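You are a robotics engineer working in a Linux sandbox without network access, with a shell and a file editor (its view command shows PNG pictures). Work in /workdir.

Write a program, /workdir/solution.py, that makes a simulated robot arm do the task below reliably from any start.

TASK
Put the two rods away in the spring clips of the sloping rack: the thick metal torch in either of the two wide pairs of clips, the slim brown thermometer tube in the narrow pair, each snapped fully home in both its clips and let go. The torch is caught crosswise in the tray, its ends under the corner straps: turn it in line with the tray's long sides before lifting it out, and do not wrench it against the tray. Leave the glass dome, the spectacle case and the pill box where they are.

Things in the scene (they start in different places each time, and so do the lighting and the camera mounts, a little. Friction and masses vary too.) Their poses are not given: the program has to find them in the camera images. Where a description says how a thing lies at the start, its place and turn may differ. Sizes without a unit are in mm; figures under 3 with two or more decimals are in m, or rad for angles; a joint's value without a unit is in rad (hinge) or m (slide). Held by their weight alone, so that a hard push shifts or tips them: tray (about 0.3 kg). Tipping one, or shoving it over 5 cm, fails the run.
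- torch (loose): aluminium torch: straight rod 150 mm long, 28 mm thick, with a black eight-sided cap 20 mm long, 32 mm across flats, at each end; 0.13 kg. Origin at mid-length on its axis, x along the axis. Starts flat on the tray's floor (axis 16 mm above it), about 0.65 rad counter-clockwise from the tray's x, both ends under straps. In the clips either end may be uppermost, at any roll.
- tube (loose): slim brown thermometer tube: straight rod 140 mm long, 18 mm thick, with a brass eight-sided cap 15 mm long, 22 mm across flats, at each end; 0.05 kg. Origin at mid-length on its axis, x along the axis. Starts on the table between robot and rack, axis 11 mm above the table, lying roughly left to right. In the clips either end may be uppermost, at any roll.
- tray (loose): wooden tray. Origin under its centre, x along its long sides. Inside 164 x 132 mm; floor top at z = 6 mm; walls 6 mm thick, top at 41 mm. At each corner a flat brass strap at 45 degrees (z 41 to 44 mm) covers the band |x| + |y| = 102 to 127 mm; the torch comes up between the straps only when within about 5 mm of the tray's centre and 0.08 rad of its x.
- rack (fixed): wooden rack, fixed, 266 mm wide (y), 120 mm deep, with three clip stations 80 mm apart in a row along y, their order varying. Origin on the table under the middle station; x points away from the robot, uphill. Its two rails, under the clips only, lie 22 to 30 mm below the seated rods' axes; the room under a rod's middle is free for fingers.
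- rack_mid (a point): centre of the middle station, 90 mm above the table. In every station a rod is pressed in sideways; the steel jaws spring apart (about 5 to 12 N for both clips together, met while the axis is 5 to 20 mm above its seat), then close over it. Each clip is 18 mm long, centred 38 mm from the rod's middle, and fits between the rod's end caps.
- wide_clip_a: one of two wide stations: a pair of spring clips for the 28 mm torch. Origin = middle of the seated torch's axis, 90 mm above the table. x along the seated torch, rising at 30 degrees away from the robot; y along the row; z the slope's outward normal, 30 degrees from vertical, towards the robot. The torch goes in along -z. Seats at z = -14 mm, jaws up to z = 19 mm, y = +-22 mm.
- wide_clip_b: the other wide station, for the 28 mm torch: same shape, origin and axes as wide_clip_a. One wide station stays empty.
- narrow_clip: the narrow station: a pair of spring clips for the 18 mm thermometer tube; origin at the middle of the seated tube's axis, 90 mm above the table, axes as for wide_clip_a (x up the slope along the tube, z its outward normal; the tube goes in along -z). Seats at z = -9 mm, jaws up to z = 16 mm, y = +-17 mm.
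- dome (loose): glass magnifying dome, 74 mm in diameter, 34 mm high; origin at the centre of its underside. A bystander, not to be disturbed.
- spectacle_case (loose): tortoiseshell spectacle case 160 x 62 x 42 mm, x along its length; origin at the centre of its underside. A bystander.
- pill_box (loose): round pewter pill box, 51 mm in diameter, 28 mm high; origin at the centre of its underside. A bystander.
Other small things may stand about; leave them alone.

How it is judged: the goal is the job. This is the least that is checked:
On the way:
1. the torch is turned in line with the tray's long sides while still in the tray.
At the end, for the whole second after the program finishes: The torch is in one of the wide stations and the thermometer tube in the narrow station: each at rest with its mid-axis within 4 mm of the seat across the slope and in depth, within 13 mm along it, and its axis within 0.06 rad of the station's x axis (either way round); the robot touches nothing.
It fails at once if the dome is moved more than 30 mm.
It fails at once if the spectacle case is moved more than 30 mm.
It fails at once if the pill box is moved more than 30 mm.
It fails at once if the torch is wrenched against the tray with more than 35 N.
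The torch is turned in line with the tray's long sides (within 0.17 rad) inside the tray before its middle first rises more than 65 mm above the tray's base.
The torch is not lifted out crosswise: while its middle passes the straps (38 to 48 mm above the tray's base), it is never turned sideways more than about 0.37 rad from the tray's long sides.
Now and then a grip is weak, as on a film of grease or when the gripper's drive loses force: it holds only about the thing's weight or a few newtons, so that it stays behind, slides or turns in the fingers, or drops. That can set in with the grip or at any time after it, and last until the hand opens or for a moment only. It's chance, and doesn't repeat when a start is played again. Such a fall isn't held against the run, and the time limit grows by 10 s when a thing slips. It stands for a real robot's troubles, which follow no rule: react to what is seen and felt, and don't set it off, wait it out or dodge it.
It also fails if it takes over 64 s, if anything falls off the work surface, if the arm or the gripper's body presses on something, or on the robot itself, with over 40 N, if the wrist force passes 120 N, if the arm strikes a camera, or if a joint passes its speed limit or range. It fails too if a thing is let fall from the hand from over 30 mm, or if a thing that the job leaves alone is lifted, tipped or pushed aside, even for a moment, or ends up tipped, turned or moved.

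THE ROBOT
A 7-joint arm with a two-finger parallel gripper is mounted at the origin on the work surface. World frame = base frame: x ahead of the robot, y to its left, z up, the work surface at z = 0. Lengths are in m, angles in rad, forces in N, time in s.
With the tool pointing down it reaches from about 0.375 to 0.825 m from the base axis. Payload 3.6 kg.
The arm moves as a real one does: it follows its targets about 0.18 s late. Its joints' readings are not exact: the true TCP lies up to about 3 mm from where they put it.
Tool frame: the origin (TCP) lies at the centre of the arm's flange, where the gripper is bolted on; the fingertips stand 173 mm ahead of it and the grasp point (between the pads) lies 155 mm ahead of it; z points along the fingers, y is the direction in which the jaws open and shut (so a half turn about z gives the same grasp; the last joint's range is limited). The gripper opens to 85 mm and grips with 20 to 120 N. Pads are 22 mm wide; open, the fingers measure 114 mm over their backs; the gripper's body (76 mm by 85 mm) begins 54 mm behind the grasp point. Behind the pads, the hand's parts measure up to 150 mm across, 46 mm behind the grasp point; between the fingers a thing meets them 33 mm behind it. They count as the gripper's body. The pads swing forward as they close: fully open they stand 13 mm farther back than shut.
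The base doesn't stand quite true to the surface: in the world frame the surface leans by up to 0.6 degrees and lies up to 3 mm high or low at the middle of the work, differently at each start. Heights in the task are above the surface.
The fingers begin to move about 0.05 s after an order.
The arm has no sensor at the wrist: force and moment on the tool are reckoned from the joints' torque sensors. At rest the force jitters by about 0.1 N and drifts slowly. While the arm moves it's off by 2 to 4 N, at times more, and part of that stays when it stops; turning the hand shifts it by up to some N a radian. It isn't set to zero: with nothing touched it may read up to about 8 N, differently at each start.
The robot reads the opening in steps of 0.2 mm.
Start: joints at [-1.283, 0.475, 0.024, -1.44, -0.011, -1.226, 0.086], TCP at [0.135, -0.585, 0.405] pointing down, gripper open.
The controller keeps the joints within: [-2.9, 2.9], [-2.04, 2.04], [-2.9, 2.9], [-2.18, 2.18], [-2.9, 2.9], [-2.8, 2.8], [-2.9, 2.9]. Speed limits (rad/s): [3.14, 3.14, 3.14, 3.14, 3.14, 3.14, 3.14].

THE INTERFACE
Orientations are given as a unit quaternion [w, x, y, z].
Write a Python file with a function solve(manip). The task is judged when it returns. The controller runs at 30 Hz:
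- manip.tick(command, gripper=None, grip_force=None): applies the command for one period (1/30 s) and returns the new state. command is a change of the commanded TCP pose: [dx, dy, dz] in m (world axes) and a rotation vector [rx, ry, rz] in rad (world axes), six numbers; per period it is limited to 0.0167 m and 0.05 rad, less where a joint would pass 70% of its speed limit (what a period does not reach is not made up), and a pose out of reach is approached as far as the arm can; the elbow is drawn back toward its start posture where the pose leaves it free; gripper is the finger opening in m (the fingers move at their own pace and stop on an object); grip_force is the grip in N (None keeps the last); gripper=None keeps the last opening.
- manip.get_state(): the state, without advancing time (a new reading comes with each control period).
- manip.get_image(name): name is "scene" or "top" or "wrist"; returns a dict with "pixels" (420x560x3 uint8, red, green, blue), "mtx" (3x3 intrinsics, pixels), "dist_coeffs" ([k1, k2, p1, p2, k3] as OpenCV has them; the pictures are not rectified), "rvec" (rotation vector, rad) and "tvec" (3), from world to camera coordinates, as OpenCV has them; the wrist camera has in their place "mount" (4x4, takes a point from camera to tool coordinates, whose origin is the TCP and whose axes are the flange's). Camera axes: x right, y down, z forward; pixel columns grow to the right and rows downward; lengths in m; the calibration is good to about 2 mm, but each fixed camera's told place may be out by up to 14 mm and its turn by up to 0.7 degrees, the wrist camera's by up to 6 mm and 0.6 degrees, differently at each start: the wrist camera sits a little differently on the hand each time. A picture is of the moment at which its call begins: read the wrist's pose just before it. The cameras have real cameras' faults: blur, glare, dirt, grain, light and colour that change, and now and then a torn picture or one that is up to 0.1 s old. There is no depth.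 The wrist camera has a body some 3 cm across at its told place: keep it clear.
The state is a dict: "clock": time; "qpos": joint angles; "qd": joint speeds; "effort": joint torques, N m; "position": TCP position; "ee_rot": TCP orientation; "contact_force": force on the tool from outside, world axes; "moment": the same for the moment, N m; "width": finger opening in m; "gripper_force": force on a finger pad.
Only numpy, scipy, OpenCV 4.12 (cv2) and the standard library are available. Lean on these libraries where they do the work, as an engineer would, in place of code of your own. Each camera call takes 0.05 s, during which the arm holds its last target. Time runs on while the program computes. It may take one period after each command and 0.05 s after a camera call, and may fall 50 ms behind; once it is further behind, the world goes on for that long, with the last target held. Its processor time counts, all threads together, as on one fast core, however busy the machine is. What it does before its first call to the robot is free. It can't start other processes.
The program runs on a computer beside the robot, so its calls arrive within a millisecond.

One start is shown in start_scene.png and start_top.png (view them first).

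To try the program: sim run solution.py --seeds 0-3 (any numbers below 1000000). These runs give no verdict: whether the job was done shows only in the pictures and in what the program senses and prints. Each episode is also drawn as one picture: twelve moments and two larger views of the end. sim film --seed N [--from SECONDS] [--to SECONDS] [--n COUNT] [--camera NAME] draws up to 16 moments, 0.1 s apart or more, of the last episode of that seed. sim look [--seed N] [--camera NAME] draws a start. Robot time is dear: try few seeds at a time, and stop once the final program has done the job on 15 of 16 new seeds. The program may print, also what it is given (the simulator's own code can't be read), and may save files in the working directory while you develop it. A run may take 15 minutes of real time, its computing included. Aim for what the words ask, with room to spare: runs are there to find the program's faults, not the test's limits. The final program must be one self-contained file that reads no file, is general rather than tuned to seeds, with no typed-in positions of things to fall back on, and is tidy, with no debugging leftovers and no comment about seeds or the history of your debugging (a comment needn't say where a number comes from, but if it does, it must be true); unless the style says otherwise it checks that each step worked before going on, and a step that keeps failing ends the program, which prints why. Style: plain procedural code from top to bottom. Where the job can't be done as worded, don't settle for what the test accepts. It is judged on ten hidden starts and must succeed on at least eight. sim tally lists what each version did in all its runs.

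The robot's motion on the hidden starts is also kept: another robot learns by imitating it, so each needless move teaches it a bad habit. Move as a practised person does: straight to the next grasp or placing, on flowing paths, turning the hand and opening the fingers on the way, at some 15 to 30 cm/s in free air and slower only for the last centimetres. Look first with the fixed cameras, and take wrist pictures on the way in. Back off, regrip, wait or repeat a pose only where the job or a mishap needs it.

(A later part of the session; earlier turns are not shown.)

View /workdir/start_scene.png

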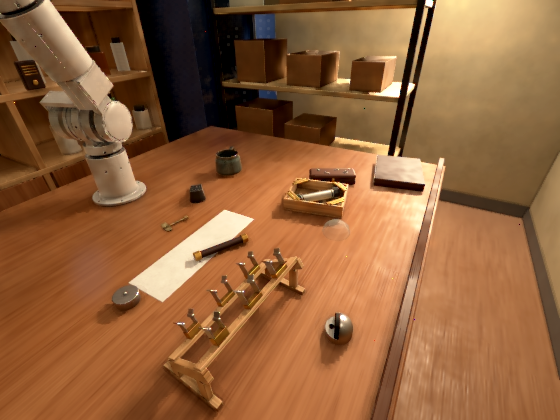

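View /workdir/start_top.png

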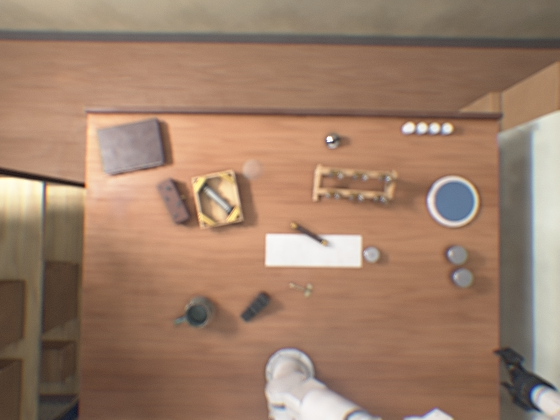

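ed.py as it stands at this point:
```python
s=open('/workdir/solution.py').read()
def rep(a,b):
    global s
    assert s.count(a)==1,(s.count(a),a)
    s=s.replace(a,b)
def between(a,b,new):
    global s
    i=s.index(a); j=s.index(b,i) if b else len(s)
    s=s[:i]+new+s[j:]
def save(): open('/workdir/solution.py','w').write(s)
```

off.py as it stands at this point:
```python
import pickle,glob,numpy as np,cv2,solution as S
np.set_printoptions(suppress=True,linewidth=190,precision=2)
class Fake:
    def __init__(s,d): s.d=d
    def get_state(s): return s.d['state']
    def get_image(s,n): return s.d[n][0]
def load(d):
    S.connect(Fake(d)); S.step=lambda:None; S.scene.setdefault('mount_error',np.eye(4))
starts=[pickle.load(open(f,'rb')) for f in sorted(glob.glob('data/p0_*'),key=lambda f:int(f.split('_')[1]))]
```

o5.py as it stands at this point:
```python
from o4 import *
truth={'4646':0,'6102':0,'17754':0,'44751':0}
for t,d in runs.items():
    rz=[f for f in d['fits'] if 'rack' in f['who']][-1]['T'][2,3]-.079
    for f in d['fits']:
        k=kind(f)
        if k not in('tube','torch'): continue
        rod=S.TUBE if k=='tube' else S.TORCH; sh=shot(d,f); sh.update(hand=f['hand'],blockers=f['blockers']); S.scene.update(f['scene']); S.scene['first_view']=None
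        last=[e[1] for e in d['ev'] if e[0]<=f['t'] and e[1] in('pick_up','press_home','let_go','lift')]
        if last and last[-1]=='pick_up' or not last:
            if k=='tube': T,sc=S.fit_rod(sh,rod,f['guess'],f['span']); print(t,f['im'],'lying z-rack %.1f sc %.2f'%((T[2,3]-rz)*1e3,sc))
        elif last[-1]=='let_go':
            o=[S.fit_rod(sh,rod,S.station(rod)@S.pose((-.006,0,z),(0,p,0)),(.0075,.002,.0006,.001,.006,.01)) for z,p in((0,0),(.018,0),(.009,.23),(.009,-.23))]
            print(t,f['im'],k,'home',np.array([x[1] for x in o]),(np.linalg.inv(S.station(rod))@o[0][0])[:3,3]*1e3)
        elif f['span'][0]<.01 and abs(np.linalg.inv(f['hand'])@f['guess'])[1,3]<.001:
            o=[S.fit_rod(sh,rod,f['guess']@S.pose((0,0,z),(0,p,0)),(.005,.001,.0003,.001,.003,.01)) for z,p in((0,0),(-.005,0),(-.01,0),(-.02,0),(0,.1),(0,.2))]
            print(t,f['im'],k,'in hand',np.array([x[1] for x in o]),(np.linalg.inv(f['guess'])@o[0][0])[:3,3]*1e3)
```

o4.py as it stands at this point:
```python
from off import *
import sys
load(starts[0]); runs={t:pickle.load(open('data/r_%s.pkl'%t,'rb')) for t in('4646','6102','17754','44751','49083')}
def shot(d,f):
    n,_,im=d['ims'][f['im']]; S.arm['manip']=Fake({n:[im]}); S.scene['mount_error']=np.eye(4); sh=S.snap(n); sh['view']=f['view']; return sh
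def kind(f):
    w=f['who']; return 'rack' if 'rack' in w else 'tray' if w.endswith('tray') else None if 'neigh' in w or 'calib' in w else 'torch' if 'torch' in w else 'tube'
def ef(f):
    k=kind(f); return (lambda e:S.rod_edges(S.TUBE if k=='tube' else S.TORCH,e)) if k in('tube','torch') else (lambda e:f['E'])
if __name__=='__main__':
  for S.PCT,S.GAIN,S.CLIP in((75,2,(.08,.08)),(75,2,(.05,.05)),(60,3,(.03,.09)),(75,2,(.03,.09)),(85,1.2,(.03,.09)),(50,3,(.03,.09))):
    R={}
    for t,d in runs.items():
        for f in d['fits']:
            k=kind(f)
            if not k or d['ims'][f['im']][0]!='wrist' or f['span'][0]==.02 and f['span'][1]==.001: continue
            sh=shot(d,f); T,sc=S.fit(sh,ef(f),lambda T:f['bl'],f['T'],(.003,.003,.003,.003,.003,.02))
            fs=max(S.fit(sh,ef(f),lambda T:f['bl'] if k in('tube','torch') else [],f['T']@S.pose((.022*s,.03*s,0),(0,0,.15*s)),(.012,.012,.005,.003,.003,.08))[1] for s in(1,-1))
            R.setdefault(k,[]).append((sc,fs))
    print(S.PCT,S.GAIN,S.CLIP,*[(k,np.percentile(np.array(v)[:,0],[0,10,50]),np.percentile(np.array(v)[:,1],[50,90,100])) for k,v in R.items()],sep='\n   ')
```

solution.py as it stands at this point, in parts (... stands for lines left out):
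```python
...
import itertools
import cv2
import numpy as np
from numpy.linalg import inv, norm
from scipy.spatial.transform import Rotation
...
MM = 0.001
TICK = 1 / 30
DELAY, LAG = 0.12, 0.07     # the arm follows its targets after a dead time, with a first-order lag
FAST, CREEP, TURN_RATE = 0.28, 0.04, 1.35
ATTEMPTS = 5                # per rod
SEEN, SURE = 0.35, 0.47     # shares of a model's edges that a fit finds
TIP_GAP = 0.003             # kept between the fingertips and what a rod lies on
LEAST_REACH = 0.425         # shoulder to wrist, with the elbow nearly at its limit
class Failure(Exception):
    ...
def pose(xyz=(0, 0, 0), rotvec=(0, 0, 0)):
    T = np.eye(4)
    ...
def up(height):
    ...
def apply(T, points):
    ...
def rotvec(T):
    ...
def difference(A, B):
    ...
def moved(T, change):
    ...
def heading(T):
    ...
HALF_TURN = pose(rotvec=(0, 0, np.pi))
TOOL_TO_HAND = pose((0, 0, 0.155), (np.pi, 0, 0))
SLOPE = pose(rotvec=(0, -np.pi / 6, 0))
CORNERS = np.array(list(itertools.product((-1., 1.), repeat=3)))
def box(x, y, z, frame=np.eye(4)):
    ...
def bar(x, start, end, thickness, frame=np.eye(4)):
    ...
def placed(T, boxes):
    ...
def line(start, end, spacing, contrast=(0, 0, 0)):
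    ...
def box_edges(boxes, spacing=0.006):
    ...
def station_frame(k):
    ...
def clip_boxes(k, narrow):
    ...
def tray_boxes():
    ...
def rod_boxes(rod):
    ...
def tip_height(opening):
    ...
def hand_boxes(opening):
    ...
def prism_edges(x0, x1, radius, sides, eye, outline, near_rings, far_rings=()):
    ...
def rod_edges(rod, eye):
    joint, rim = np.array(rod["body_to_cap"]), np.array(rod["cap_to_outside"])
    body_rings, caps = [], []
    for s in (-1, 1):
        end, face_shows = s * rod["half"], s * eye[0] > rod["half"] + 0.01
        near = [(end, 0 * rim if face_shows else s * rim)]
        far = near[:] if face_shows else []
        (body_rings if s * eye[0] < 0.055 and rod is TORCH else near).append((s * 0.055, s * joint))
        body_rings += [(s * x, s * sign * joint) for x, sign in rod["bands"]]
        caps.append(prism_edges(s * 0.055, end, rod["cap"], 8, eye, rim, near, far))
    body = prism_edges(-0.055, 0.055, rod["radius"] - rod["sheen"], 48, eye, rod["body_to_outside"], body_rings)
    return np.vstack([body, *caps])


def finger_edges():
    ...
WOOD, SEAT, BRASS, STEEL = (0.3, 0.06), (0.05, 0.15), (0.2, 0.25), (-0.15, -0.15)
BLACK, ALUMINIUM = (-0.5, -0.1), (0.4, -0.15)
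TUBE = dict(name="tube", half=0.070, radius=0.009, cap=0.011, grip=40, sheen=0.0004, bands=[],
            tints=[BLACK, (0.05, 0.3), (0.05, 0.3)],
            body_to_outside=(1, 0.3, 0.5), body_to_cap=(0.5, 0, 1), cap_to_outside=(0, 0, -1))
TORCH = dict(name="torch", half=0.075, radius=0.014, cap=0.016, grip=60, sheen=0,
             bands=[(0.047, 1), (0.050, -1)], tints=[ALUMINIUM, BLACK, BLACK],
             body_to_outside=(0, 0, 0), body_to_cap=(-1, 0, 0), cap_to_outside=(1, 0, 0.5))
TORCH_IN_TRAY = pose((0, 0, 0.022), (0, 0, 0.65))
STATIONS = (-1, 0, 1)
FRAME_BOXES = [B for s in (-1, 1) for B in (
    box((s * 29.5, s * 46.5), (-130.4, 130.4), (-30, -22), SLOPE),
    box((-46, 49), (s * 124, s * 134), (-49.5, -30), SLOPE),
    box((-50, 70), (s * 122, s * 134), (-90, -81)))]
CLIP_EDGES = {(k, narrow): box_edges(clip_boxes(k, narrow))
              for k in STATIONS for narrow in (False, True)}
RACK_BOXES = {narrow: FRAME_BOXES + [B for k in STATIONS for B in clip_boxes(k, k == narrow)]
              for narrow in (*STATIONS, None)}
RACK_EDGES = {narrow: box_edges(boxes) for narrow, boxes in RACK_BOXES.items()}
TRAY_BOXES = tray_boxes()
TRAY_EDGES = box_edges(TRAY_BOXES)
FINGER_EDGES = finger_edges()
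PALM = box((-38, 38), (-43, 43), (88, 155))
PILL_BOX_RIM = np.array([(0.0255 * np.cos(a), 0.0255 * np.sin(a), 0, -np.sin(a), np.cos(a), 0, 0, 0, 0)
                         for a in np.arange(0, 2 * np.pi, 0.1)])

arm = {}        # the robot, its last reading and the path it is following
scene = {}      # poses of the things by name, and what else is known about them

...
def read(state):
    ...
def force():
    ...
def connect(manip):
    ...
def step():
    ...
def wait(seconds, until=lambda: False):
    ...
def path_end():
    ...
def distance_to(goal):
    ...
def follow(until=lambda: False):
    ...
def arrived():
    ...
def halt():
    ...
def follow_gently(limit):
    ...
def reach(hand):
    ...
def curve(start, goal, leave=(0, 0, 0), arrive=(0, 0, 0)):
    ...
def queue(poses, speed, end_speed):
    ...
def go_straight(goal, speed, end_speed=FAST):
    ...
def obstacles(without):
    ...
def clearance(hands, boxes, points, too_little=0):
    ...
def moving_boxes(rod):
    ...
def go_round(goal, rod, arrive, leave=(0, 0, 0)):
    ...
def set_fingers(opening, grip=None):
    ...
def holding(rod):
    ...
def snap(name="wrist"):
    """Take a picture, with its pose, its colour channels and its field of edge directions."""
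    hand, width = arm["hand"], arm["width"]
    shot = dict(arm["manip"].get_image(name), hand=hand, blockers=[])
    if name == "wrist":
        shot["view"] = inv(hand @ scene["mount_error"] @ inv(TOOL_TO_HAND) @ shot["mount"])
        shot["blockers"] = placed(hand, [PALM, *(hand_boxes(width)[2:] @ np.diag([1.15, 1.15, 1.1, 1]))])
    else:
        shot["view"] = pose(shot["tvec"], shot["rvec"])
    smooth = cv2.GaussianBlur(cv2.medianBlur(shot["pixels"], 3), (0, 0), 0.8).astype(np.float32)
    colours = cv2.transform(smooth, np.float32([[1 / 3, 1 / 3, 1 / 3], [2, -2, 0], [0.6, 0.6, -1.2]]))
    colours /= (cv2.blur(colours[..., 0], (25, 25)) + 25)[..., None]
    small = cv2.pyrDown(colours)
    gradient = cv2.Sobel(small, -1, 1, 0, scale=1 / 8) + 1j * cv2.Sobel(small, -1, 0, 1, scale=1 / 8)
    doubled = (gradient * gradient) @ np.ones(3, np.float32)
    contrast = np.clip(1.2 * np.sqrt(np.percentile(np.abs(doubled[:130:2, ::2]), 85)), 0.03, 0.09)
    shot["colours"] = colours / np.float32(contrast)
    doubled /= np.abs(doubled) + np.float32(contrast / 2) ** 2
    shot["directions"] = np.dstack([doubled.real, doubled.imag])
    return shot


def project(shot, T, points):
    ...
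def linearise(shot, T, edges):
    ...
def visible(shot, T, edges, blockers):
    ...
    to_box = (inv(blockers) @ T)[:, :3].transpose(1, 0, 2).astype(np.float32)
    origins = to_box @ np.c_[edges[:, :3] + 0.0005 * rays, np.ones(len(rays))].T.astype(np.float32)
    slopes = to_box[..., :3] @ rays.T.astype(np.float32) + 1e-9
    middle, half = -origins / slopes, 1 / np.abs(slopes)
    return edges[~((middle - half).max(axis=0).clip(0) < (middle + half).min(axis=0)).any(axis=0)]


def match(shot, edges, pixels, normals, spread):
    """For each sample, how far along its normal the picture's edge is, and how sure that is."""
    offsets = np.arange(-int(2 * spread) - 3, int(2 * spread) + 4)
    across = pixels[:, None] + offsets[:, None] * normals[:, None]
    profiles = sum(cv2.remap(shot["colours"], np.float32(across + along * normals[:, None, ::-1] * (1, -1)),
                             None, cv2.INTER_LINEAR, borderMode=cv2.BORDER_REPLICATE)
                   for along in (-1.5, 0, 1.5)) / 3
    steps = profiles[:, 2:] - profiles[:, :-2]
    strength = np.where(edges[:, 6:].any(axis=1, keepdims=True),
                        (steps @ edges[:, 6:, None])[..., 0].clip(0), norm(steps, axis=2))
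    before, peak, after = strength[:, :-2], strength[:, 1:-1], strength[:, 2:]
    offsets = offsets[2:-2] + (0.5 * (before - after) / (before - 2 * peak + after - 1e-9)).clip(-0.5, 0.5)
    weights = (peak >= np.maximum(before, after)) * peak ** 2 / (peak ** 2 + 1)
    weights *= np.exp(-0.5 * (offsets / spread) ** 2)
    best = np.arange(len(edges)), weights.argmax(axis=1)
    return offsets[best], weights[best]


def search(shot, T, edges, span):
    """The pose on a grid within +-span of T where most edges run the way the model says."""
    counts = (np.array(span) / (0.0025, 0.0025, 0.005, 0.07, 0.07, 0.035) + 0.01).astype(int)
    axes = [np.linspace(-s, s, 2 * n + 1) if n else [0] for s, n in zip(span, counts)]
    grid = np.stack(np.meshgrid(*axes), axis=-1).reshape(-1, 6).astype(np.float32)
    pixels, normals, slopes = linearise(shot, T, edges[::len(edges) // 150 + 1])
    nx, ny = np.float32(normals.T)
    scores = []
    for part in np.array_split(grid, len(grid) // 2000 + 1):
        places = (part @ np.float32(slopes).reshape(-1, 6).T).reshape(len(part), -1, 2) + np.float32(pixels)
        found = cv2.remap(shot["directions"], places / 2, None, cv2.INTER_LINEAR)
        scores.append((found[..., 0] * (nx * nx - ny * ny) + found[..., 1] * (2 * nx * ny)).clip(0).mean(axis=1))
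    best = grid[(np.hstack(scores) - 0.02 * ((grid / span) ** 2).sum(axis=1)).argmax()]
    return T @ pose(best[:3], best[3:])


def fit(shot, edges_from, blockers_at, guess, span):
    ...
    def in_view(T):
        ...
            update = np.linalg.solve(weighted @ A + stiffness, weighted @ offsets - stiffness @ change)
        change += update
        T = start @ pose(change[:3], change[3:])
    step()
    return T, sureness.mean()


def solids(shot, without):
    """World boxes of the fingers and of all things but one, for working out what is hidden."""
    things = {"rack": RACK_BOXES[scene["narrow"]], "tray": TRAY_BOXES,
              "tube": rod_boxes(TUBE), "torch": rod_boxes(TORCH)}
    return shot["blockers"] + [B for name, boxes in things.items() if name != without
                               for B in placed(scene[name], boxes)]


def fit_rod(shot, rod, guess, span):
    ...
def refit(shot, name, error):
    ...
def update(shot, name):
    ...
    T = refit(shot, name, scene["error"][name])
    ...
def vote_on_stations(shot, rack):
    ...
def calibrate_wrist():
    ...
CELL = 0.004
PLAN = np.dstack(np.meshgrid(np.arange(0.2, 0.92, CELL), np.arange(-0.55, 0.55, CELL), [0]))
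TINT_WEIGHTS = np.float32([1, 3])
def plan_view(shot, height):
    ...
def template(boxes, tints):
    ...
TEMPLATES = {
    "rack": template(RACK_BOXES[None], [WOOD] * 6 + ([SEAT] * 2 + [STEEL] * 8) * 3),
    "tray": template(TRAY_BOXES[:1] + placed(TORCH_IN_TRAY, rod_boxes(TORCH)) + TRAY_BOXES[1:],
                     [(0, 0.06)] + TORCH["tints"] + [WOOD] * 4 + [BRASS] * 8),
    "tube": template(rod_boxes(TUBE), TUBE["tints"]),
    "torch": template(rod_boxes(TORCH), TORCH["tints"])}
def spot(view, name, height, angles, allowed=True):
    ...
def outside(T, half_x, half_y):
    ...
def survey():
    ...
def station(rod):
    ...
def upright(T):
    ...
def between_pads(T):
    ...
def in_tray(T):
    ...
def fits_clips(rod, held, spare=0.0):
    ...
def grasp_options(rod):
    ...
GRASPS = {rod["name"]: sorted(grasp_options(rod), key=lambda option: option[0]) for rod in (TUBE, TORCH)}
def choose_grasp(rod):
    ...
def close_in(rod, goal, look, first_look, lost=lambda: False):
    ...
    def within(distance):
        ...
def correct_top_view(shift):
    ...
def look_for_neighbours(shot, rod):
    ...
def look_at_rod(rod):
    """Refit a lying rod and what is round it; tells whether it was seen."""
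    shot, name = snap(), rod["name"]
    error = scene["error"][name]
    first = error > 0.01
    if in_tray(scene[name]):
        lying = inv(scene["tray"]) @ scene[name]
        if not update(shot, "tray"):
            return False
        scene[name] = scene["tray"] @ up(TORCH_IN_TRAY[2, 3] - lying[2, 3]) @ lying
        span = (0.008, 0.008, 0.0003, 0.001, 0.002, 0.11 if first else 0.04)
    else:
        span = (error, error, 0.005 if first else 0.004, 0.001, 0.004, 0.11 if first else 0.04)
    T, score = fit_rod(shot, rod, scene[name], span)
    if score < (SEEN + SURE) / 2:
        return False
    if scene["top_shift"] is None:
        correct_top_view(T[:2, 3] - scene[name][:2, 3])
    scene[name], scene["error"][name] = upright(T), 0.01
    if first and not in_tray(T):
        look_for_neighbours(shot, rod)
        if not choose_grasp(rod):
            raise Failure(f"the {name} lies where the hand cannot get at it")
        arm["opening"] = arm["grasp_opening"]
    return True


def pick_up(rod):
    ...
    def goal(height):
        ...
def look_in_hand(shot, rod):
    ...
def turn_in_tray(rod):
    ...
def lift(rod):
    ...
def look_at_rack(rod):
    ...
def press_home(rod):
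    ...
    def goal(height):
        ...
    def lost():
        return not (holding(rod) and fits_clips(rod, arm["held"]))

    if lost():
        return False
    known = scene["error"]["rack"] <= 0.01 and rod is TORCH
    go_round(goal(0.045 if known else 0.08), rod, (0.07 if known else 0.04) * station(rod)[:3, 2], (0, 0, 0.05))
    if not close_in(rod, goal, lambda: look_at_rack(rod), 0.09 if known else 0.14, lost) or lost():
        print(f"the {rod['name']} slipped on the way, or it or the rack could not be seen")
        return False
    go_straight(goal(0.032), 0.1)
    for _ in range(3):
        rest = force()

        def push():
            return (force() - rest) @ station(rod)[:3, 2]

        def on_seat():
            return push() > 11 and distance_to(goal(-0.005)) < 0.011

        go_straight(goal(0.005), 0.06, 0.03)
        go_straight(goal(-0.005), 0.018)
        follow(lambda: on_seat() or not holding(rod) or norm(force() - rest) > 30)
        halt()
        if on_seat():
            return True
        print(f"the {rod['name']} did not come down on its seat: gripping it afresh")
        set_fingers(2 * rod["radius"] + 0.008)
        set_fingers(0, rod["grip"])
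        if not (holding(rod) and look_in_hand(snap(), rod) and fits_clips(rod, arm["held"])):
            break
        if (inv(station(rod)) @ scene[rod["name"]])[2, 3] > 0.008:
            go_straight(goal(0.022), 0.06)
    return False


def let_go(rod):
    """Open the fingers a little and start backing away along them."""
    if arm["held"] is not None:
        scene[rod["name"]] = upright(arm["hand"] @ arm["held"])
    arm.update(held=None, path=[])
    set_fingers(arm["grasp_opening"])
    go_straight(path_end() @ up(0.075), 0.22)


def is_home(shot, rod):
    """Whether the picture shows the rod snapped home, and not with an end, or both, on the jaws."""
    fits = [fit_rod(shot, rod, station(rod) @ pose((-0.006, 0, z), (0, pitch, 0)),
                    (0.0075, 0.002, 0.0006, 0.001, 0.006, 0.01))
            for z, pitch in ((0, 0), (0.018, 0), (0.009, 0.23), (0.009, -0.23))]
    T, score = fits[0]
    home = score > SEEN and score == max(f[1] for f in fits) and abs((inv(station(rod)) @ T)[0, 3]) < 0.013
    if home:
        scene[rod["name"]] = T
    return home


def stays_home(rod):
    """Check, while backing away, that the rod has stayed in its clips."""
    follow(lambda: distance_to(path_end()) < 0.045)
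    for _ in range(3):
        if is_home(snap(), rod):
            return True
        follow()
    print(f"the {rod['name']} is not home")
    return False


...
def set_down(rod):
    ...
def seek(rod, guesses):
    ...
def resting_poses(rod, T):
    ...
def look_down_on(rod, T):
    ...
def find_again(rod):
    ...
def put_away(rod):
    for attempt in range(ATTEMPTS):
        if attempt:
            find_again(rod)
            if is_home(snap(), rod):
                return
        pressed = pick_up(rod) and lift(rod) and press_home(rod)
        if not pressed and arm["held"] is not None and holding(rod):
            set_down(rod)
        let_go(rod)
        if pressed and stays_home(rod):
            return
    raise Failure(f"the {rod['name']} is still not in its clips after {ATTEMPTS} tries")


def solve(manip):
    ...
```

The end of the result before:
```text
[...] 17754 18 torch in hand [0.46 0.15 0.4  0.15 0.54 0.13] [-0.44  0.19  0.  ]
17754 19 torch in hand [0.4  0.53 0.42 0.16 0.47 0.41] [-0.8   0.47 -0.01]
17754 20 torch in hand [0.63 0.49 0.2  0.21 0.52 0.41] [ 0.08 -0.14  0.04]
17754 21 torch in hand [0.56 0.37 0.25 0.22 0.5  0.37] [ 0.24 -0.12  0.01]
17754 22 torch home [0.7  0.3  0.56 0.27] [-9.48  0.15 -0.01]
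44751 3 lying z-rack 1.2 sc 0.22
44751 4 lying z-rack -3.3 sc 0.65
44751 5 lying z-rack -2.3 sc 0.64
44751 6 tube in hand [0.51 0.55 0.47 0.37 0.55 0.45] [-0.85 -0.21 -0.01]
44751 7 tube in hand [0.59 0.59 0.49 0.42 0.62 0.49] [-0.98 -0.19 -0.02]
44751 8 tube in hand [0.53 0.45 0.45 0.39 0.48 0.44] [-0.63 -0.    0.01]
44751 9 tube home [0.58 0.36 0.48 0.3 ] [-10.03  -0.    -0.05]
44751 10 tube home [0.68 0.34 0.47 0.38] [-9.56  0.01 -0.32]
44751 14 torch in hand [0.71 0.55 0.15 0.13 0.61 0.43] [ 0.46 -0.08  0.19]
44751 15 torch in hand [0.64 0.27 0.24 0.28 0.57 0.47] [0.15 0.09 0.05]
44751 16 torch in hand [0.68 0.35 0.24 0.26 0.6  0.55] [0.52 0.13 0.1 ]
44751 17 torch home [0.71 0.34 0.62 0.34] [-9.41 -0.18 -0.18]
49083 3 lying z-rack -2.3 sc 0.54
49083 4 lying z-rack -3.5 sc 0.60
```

```bash
cd /workdir; cat > o6.py <<'E'
from o4 import *
out=[]
for t,k in(('44751',3),('44751',5),('17754',3),('49083',3),('4646',3)):
    d=runs[t]; f=[f for f in d['fits'] if f['im']==k][0]; sh=shot(d,f); sh.update(hand=f['hand'],blockers=f['blockers']); S.scene.update(f['scene'])
    T,sc=S.fit_rod(sh,S.TUBE,f['guess'],f['span']); print(sc,f['span'],(np.linalg.inv(f['guess'])@T)[:3,3]*1e3)
    uv=S.project(sh,T,S.visible(sh,T,S.rod_edges(S.TUBE,np.linalg.inv(sh['view']@T)[:3,3]),f['bl'])[:,:3]); c=int(np.clip(uv[:,0].mean(),70,490))
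    a=cv2.resize(sh['pixels'][:,:,::-1],None,fx=3,fy=3,interpolation=2)
    for u in uv: cv2.circle(a,tuple(((u*3+1)*16).astype(int).tolist()),20,(0,0,255),-1,cv2.LINE_AA,4)
    out.append(a[100:1150,3*c-200:3*c+200])
cv2.imwrite('v.png',np.hstack(out))
E
python3 o6.py
```

View /workdir/v.png

```text
0.21820861617566378 (0.035, 0.035, 0.005, 0.001, 0.006, 0.11) [-0.54  0.78  0.14]
0.6396793016924671 (0.01, 0.01, 0.005, 0.001, 0.006, 0.04) [-0.29 -0.24 -1.64]
0.5533046282003433 (0.035, 0.035, 0.005, 0.001, 0.006, 0.11) [-3.37  8.76 -1.05]
0.5384002819624081 (0.035, 0.035, 0.005, 0.001, 0.006, 0.11) [-9.02  6.09  1.  ]
0.7282318510003932 (0.006, 0.006, 0.0045, 0.001, 0.006, 0.04) [ 1.68 -1.22  1.39]
```

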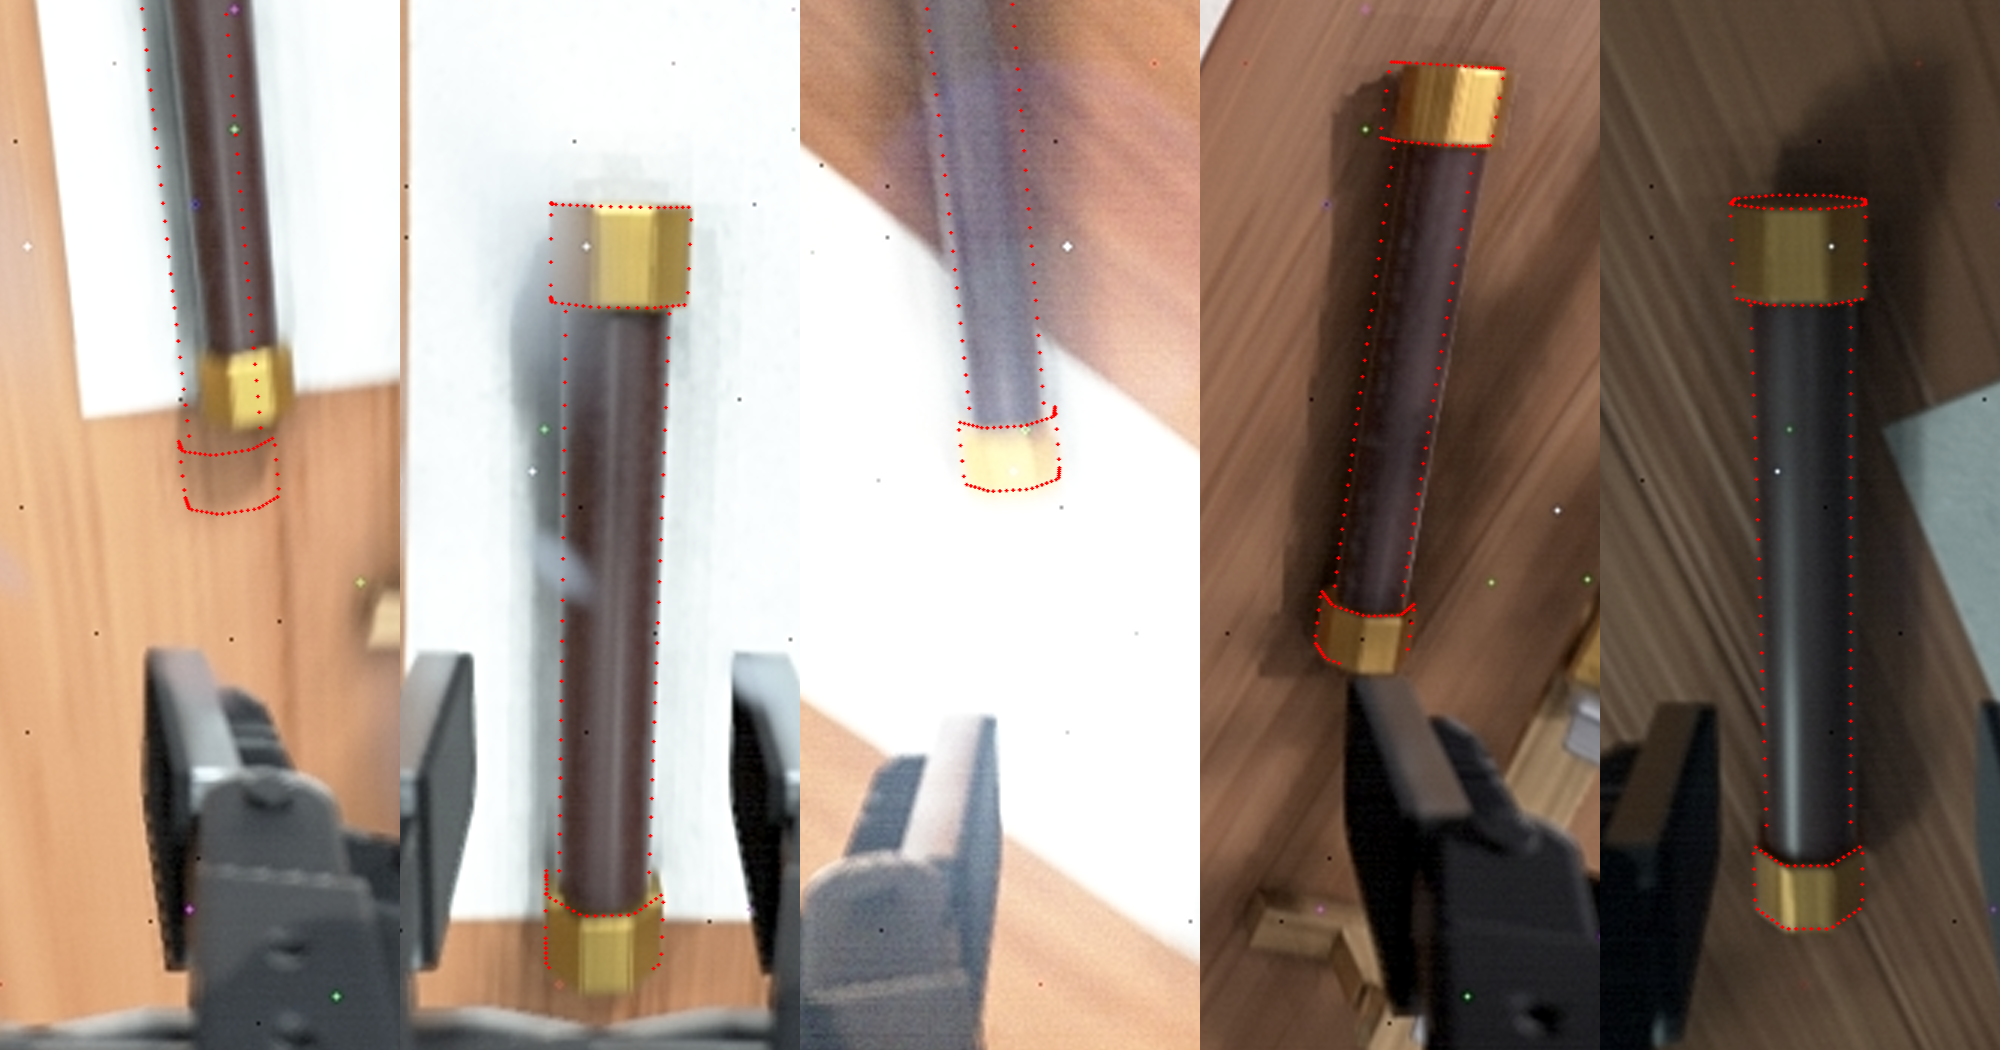

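```bash
cd /workdir; cp solution.py old.py; python3 - <<'E'
from ed import *
between("    small = cv2.pyrDown(colours)","    return shot\n\n\ndef project",'''    small = cv2.pyrDown(colours)
    gradients = [cv2.Sobel(small, -1, dx, 1 - dx, scale=1 / 8) for dx in (1, 0)]
    texture = np.percentile(norm([g[:130:2, ::2] for g in gradients], axis=(0, 3)), 85)
    contrast = np.float32(np.clip(1.15 * texture, 0.03, 0.09))
    shot.update(colours=colours / contrast, gradients=[2 * g / contrast for g in gradients])
''')
rep("its colour channels and its field of edge directions","and its colour channels and their gradients, scaled to its contrast")
rep('''    steps = profiles[:, 2:] - profiles[:, :-2]
    strength = np.where(edges[:, 6:].any(axis=1, keepdims=True),
                        (steps @ edges[:, 6:, None])[..., 0].clip(0), norm(steps, axis=2))
''','''    strength = edge_strength(edges, profiles[:, 2:] - profiles[:, :-2])
''')
rep('''def match(shot''','''def edge_strength(edges, steps):
    """How strongly each sample's colour steps (sample, place, channel) speak for its edge."""
    expected = np.float32(edges[:, 6:, None])
    return np.where(expected.any(axis=1), (steps @ expected)[..., 0].clip(0),
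                    np.sqrt((steps * steps) @ np.ones(3, np.float32)))


def match(shot''')
between('''    pixels, normals, slopes = linearise(shot, T, edges[::''',"    best = grid",'''    edges = edges[::len(edges) // 150 + 1]
    pixels, normals, slopes = (np.float32(a) for a in linearise(shot, T, edges))
    scores = []
    for part in np.array_split(grid, len(grid) // 2000 + 1):
        places = (part @ slopes.transpose(0, 2, 1) + pixels[:, None]) / 2
        steps = sum(cv2.remap(gradient, places, None, cv2.INTER_LINEAR) * n[:, None, None]
                    for gradient, n in zip(shot["gradients"], normals.T))
        strength = edge_strength(edges, steps) ** 2
        scores.append((strength / (strength + 2)).mean(axis=0))
''')
rep("where most edges run the way the model says","where most of the model's edges show")
rep("PALM = box((-38, 38), (-43, 43), (88, 155))","PALM = box((-38, 38), (-43, 43), (90, 155))")
save()
E
cat > o7.py <<'E'
import sys,time
import off
if sys.argv[1]=='old':
    import old; off.S=old
from o4 import *
rng=np.random.default_rng(0); R={}
for t,d in runs.items():
    for f in d['fits']:
        k=kind(f)
        if not k or f['sc']<.33 or f['span'][1]<.006: continue
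        sh=shot(d,f); bl=f['bl']
        for _ in range(4):
            e=f['span'][0] if f['span'][0]>.015 or k=='torch' else .02; e2=e*.8
            G=f['T']@S.pose((*rng.uniform(-e2,e2,2),rng.uniform(-.004,.004)),(0,0,rng.uniform(-.05,.05)))
            t0=time.process_time(); T,sc=S.fit(sh,ef(f),lambda T:bl if k in('tube','torch') else [b for b in f['blockers']],G,(e,e,.005 if k=='tube' else .0045,.003,.005,.08))
            R.setdefault(k,[]).append((np.linalg.norm((T-f['T'])[:2,3])>.004,time.process_time()-t0,sc))
for k,v in R.items(): v=np.array(v); print(k,len(v),'bad',v[:,0].sum(),v[v[:,0]>0,2],'ms',np.percentile(v[:,1],[50,100])*1e3)
E
export OMP_NUM_THREADS=1; python3 o7.py old; python3 o7.py new; python3 o5.py | grep lying; sed -i 's/ and rod is TORCH else near/ else near/' solution.py;  python3 o5.py | grep lying
```

```text
tube 48 bad 2.0 [0.38 0.52] ms [27.36 62.61]
rack 84 bad 13.0 [0.42 0.57 0.59 0.59 0.58 0.36 0.36 0.3  0.55 0.53 0.58 0.55 0.41] ms [31.49 51.79]
tray 44 bad 15.0 [0.34 0.35 0.31 0.33 0.18 0.17 0.22 0.18 0.25 0.28 0.25 0.28 0.31 0.29 0.27] ms [29.48 46.23]
torch 24 bad 0.0 [] ms [20.08 22.85]
tube 48 bad 2.0 [0.62 0.6 ] ms [ 54.66 169.86]
rack 84 bad 16.0 [0.52 0.5  0.49 0.5  0.42 0.39 0.42 0.28 0.59 0.54 0.54 0.24 0.58 0.58 0.5  0.55] ms [ 34.22 117.58]
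tray 44 bad 16.0 [0.35 0.35 0.27 0.33 0.22 0.17 0.22 0.18 0.27 0.28 0.25 0.27 0.41 0.33 0.29 0.27] ms [29.86 37.08]
torch 24 bad 0.0 [] ms [15.59 17.08]
4646 2 lying z-rack -0.1 sc 0.69
4646 3 lying z-rack 1.1 sc 0.73
6102 3 lying z-rack -0.0 sc 0.79
6102 4 lying z-rack 0.6 sc 0.72
17754 3 lying z-rack -7.9 sc 0.56
17754 4 lying z-rack -0.6 sc 0.68
17754 5 lying z-rack -0.4 sc 0.66
44751 3 lying z-rack -7.0 sc 0.61
44751 4 lying z-rack -3.5 sc 0.65
44751 5 lying z-rack -2.2 sc 0.64
49083 3 lying z-rack -2.6 sc 0.59
49083 4 lying z-rack -2.0 sc 0.56
4646 2 lying z-rack -0.5 sc 0.63
4646 3 lying z-rack 0.8 sc 0.64
6102 3 lying z-rack -0.2 sc 0.75
6102 4 lying z-rack 1.1 sc 0.69
17754 3 lying z-rack -9.2 sc 0.66
17754 4 lying z-rack 0.0 sc 0.66
17754 5 lying z-rack -0.1 sc 0.64
44751 3 lying z-rack -6.7 sc 0.70
44751 4 lying z-rack -0.7 sc 0.70
44751 5 lying z-rack 0.6 sc 0.67
49083 3 lying z-rack -0.2 sc 0.62
49083 4 lying z-rack -2.0 sc 0.56
```

```bash
cd /workdir; python3 - <<'E'
from ed import *
rep("span = (error, error, 0.005 if first else 0.004,","span = (error, error, 0.002 if first else 0.005,")
save()
s=open('o7.py').read()
s=s.replace("if not k or","if not k or d['ims'][f['im']][0]!='wrist' or").replace("[b for b in f['blockers']]","bl[:-nb]+S.placed(T@np.linalg.inv(f['T']),bl[-nb:])").replace("bl=f['bl']","bl=f['bl']; nb=13 if k=='tray' else 36").replace(".005 if k=='tube'",".002 if k=='tube'")
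s=s.replace("            R.setdefault","            if np.linalg.norm((T-f['T'])[:2,3])>.004: print(t,f['im'],k,round(sc,2),(np.linalg.inv(f['T'])@T)[:3,3]*1e3)\n            R.setdefault")
open('o7.py','w').write(s)
E
export OMP_NUM_THREADS=1; python3 o7.py old; python3 o7.py new
```

```text
4646 9 tray 0.35 [5.3  6.11 3.98]
17754 15 tray 0.34 [5.99 6.48 0.75]
17754 16 tray 0.42 [-6.61 -6.8  -1.95]
17754 16 tray 0.37 [-6.59 -6.12  1.92]
17754 16 tray 0.34 [ 6.07  6.   -0.01]
44751 3 tube 0.34 [0.57 6.25 0.92]
44751 14 tray 0.36 [  0.13 -12.97  -0.38]
44751 14 tray 0.43 [13.26 -0.87  1.15]
49083 3 rack 0.45 [-3.66 -3.93  3.13]
tube 48 bad 1.0 [0.34] ms [21.45 31.38]
rack 68 bad 1.0 [0.45] ms [24.8  38.22]
tray 44 bad 7.0 [0.35 0.34 0.42 0.37 0.34 0.36 0.43] ms [23.88 35.16]
torch 24 bad 0.0 [] ms [21.05 26.91]
4646 8 tray 0.4 [-6.07 -6.12  0.73]
4646 9 tray 0.46 [ 6.99  6.14 -0.07]
4646 9 tray 0.35 [5.3  6.11 3.98]
17754 15 tray 0.35 [5.99 6.48 0.75]
17754 16 tray 0.32 [5.96 6.81 0.97]
17754 16 tray 0.42 [-6.61 -6.8  -1.95]
17754 16 tray 0.37 [-6.59 -6.11  1.91]
44751 13 tray 0.55 [-6.64 -6.52 -0.37]
44751 14 tray 0.36 [  0.13 -12.98  -0.42]
44751 14 tray 0.31 [ 12.59 -13.44   1.76]
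49083 4 tube 0.59 [ 0.24 -4.63 -2.41]
tube 48 bad 1.0 [0.59] ms [29.44 66.75]
rack 68 bad 0.0 [] ms [27.24 49.  ]
tray 44 bad 10.0 [0.4  0.46 0.35 0.35 0.32 0.42 0.37 0.55 0.36 0.31] ms [29.11 39.67]
torch 24 bad 0.0 [] ms [19.56 24.94]
```

```bash
cd /workdir; python3 - <<'E'
from ed import *
between("    best = grid[(np.hstack","def solids",'''    scores = np.hstack(scores) - 0.02 * ((grid / span) ** 2).sum(axis=1)
    peaks, least = [], max(0, 0.8 * scores.max())
    while len(peaks) < 3 and scores.max() >= least:
        best = grid[scores.argmax()]
        peaks.append(T @ pose(best[:3], best[3:]))
        scores[norm(grid[:, :3] - best[:3], axis=1) < 0.0045] = -1
    return peaks


def refine(shot, start, edges, span):
    """Robust Gauss-Newton steps that lay the samples on the picture's edges: (pose, score)."""
    if len(edges) < 25:
        return start, 0
    T, change, stiffness = start, np.zeros(6), np.diag(1 / np.square(span))
    for spread in (4, 3, 2, 1.5, 1.5):
        pixels, normals, slopes = linearise(shot, T, edges)
        offsets, sureness = match(shot, edges, pixels, normals, spread)
        A, stride = (normals[:, None] @ slopes)[:, 0], np.zeros(6)
        for _ in range(3):
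            weighted = A.T * (0.2 * sureness / (1 + ((offsets - A @ stride) / (0.6 * spread)) ** 2))
            stride = np.linalg.solve(weighted @ A + stiffness, weighted @ offsets - stiffness @ change)
        change += stride
        T = start @ pose(change[:3], change[3:])
    return T, sureness.mean()


def fit(shot, edges_from, blockers_at, guess, span):
    """Fit a model that lies within +-span (shift and turn, in its own axes) of the guess, while
    the arm moves on. Returns its pose and the share of its visible edges that were found."""
    def in_view(T):
        return visible(shot, T, edges_from(inv(shot["view"] @ T)[:3, 3]), blockers_at(T))

    edges = in_view(guess)
    peaks = search(shot, guess, edges, span) if len(edges) >= 25 else []
    step()
    return max((refine(shot, T, in_view(T), span) for T in peaks), key=lambda f: f[1], default=(guess, 0))


''')
rep('''"""The pose on a grid within +-span of T where''','''"""The few poses on a grid within +-span of T where''')
rep("TRAY_EDGES = box_edges(TRAY_BOXES)","TRAY_EDGES = box_edges(TRAY_BOXES, 0.005)")
between("def is_home","def stays_home",'''def look_in_station(shot, rod):
    """Tell the ways a rod can lie in its station apart: snapped "home", or "perched" with an end,
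    or both, on top of the jaws. None if it is not seen there."""
    fits = [fit_rod(shot, rod, station(rod) @ pose((-0.006, 0, z), (0, pitch, 0)),
                    (0.0075, 0.002, 0.0006 + z / 10, 0.001, 0.006 + z, 0.01))
            for z, pitch in ((0, 0), (0.018, 0), (0.009, 0.23), (0.009, -0.23))]
    best = int(np.argmax([score for _, score in fits]))
    T, score = fits[best]
    if score < (SEEN + SURE) / 2:
        return None
    scene[rod["name"]] = T
    return "home" if best == 0 and abs((inv(station(rod)) @ T)[0, 3]) < 0.013 else "perched"


''')
rep('''        if is_home(snap(), rod):
            return True''','''        if look_in_station(snap(), rod) == "home":
            return True''')
rep('''            if is_home(snap(), rod):
''','''            if look_in_station(snap(), rod) == "home":
''')
between('''        if not (holding(rod) and look_in_hand(snap(), rod) and fits''',"def let_go",'''        lying = holding(rod) and look_in_station(snap(), rod)
        if lying != "perched":
            return lying == "home"
        arm["held"] = between_pads(inv(arm["hand"]) @ scene[rod["name"]])
        go_straight(goal(0.022), 0.06)
    return False


''')
save()
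E
export OMP_NUM_THREADS=1; python3 o7.py new; sim run dev.py --seeds 153,7,20,21
```

```text
4646 9 tray 0.46 [ 6.99  6.14 -0.07]
4646 9 tray 0.46 [-5.43  6.44  0.08]
17754 15 tray 0.38 [-6.44 -6.16  1.98]
17754 16 tray 0.42 [-6.61 -6.8  -1.95]
17754 16 tray 0.37 [-6.59 -6.11  1.91]
17754 16 tray 0.37 [-6.51  6.69 -0.94]
44751 14 tray 0.43 [13.26 -0.87  1.14]
49083 4 tube 0.59 [ 0.24 -4.63 -2.41]
tube 48 bad 1.0 [0.59] ms [31.09 69.5 ]
rack 68 bad 0.0 [] ms [42.42 84.48]
tray 44 bad 7.0 [0.46 0.46 0.38 0.42 0.37 0.37 0.43] ms [45.22 56.04]
torch 24 bad 0.0 [] ms [16.92 41.98]
seed 153: ran (19.11 s, 0.36 s of it while the program computed)
  peaks (forces smoothed over 0.04 s; joint_speed as a share of its limit): {'wrist_N': 26.45, 'joint_speed': 0.35}
  printed:
    the tube is home
    the torch is home
    log 49083 clock 17.8 votes {-1: 0.45, 0: -0.44, 1: -0.38}
seed 7: ran (33.47 s, 0.64 s of it while the program computed)
  peaks (forces smoothed over 0.04 s; joint_speed as a share of its limit): {'wrist_N': 25.93, 'joint_speed': 0.44}
  printed:
    the tube is home
    the torch jammed or slipped in the tray
    the torch is not where it was thought to be
    the torch is not where it was thought to be
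    the torch is not where it was thought to be
    the torch is not where it was thought to be
    Stopped: the torch is still not in its clips after 5 tries
    log 6102 clock 32.1 votes {-1: -0.47, 0: -0.63, 1: 0.19}
seed 20: ran (22.97 s, 0.15 s of it while the program computed)
  peaks (forces smoothed over 0.04 s; joint_speed as a share of its limit): {'wrist_N': 23.11, 'joint_speed': 0.66}
  printed:
    the tube is home
    the hand did not get down to the torch
    the torch is home
    log 18711 clock 21.7 votes {-1: 0.03, 0: -0.51, 1: -0.54}
seed 21: ran (19.3 s, 0.15 s of it while the program computed)
  peaks (forces smoothed over 0.04 s; joint_speed as a share of its limit): {'wrist_N': 23.34, 'joint_speed': 0.48}
  printed:
    the tube is home
    the torch is home
    log 27312 clock 18.0 votes {-1: 0.47, 0: -0.56, 1: -0.49}
seed 7 drawn, picture: /workdir/pics/film_29_7.png
seed 20 drawn, picture: /workdir/pics/film_29_20.png
seed 21 drawn, picture: /workdir/pics/film_29_21.png
seed 153 drawn, picture: /workdir/pics/film_29_153.png
4 run
```

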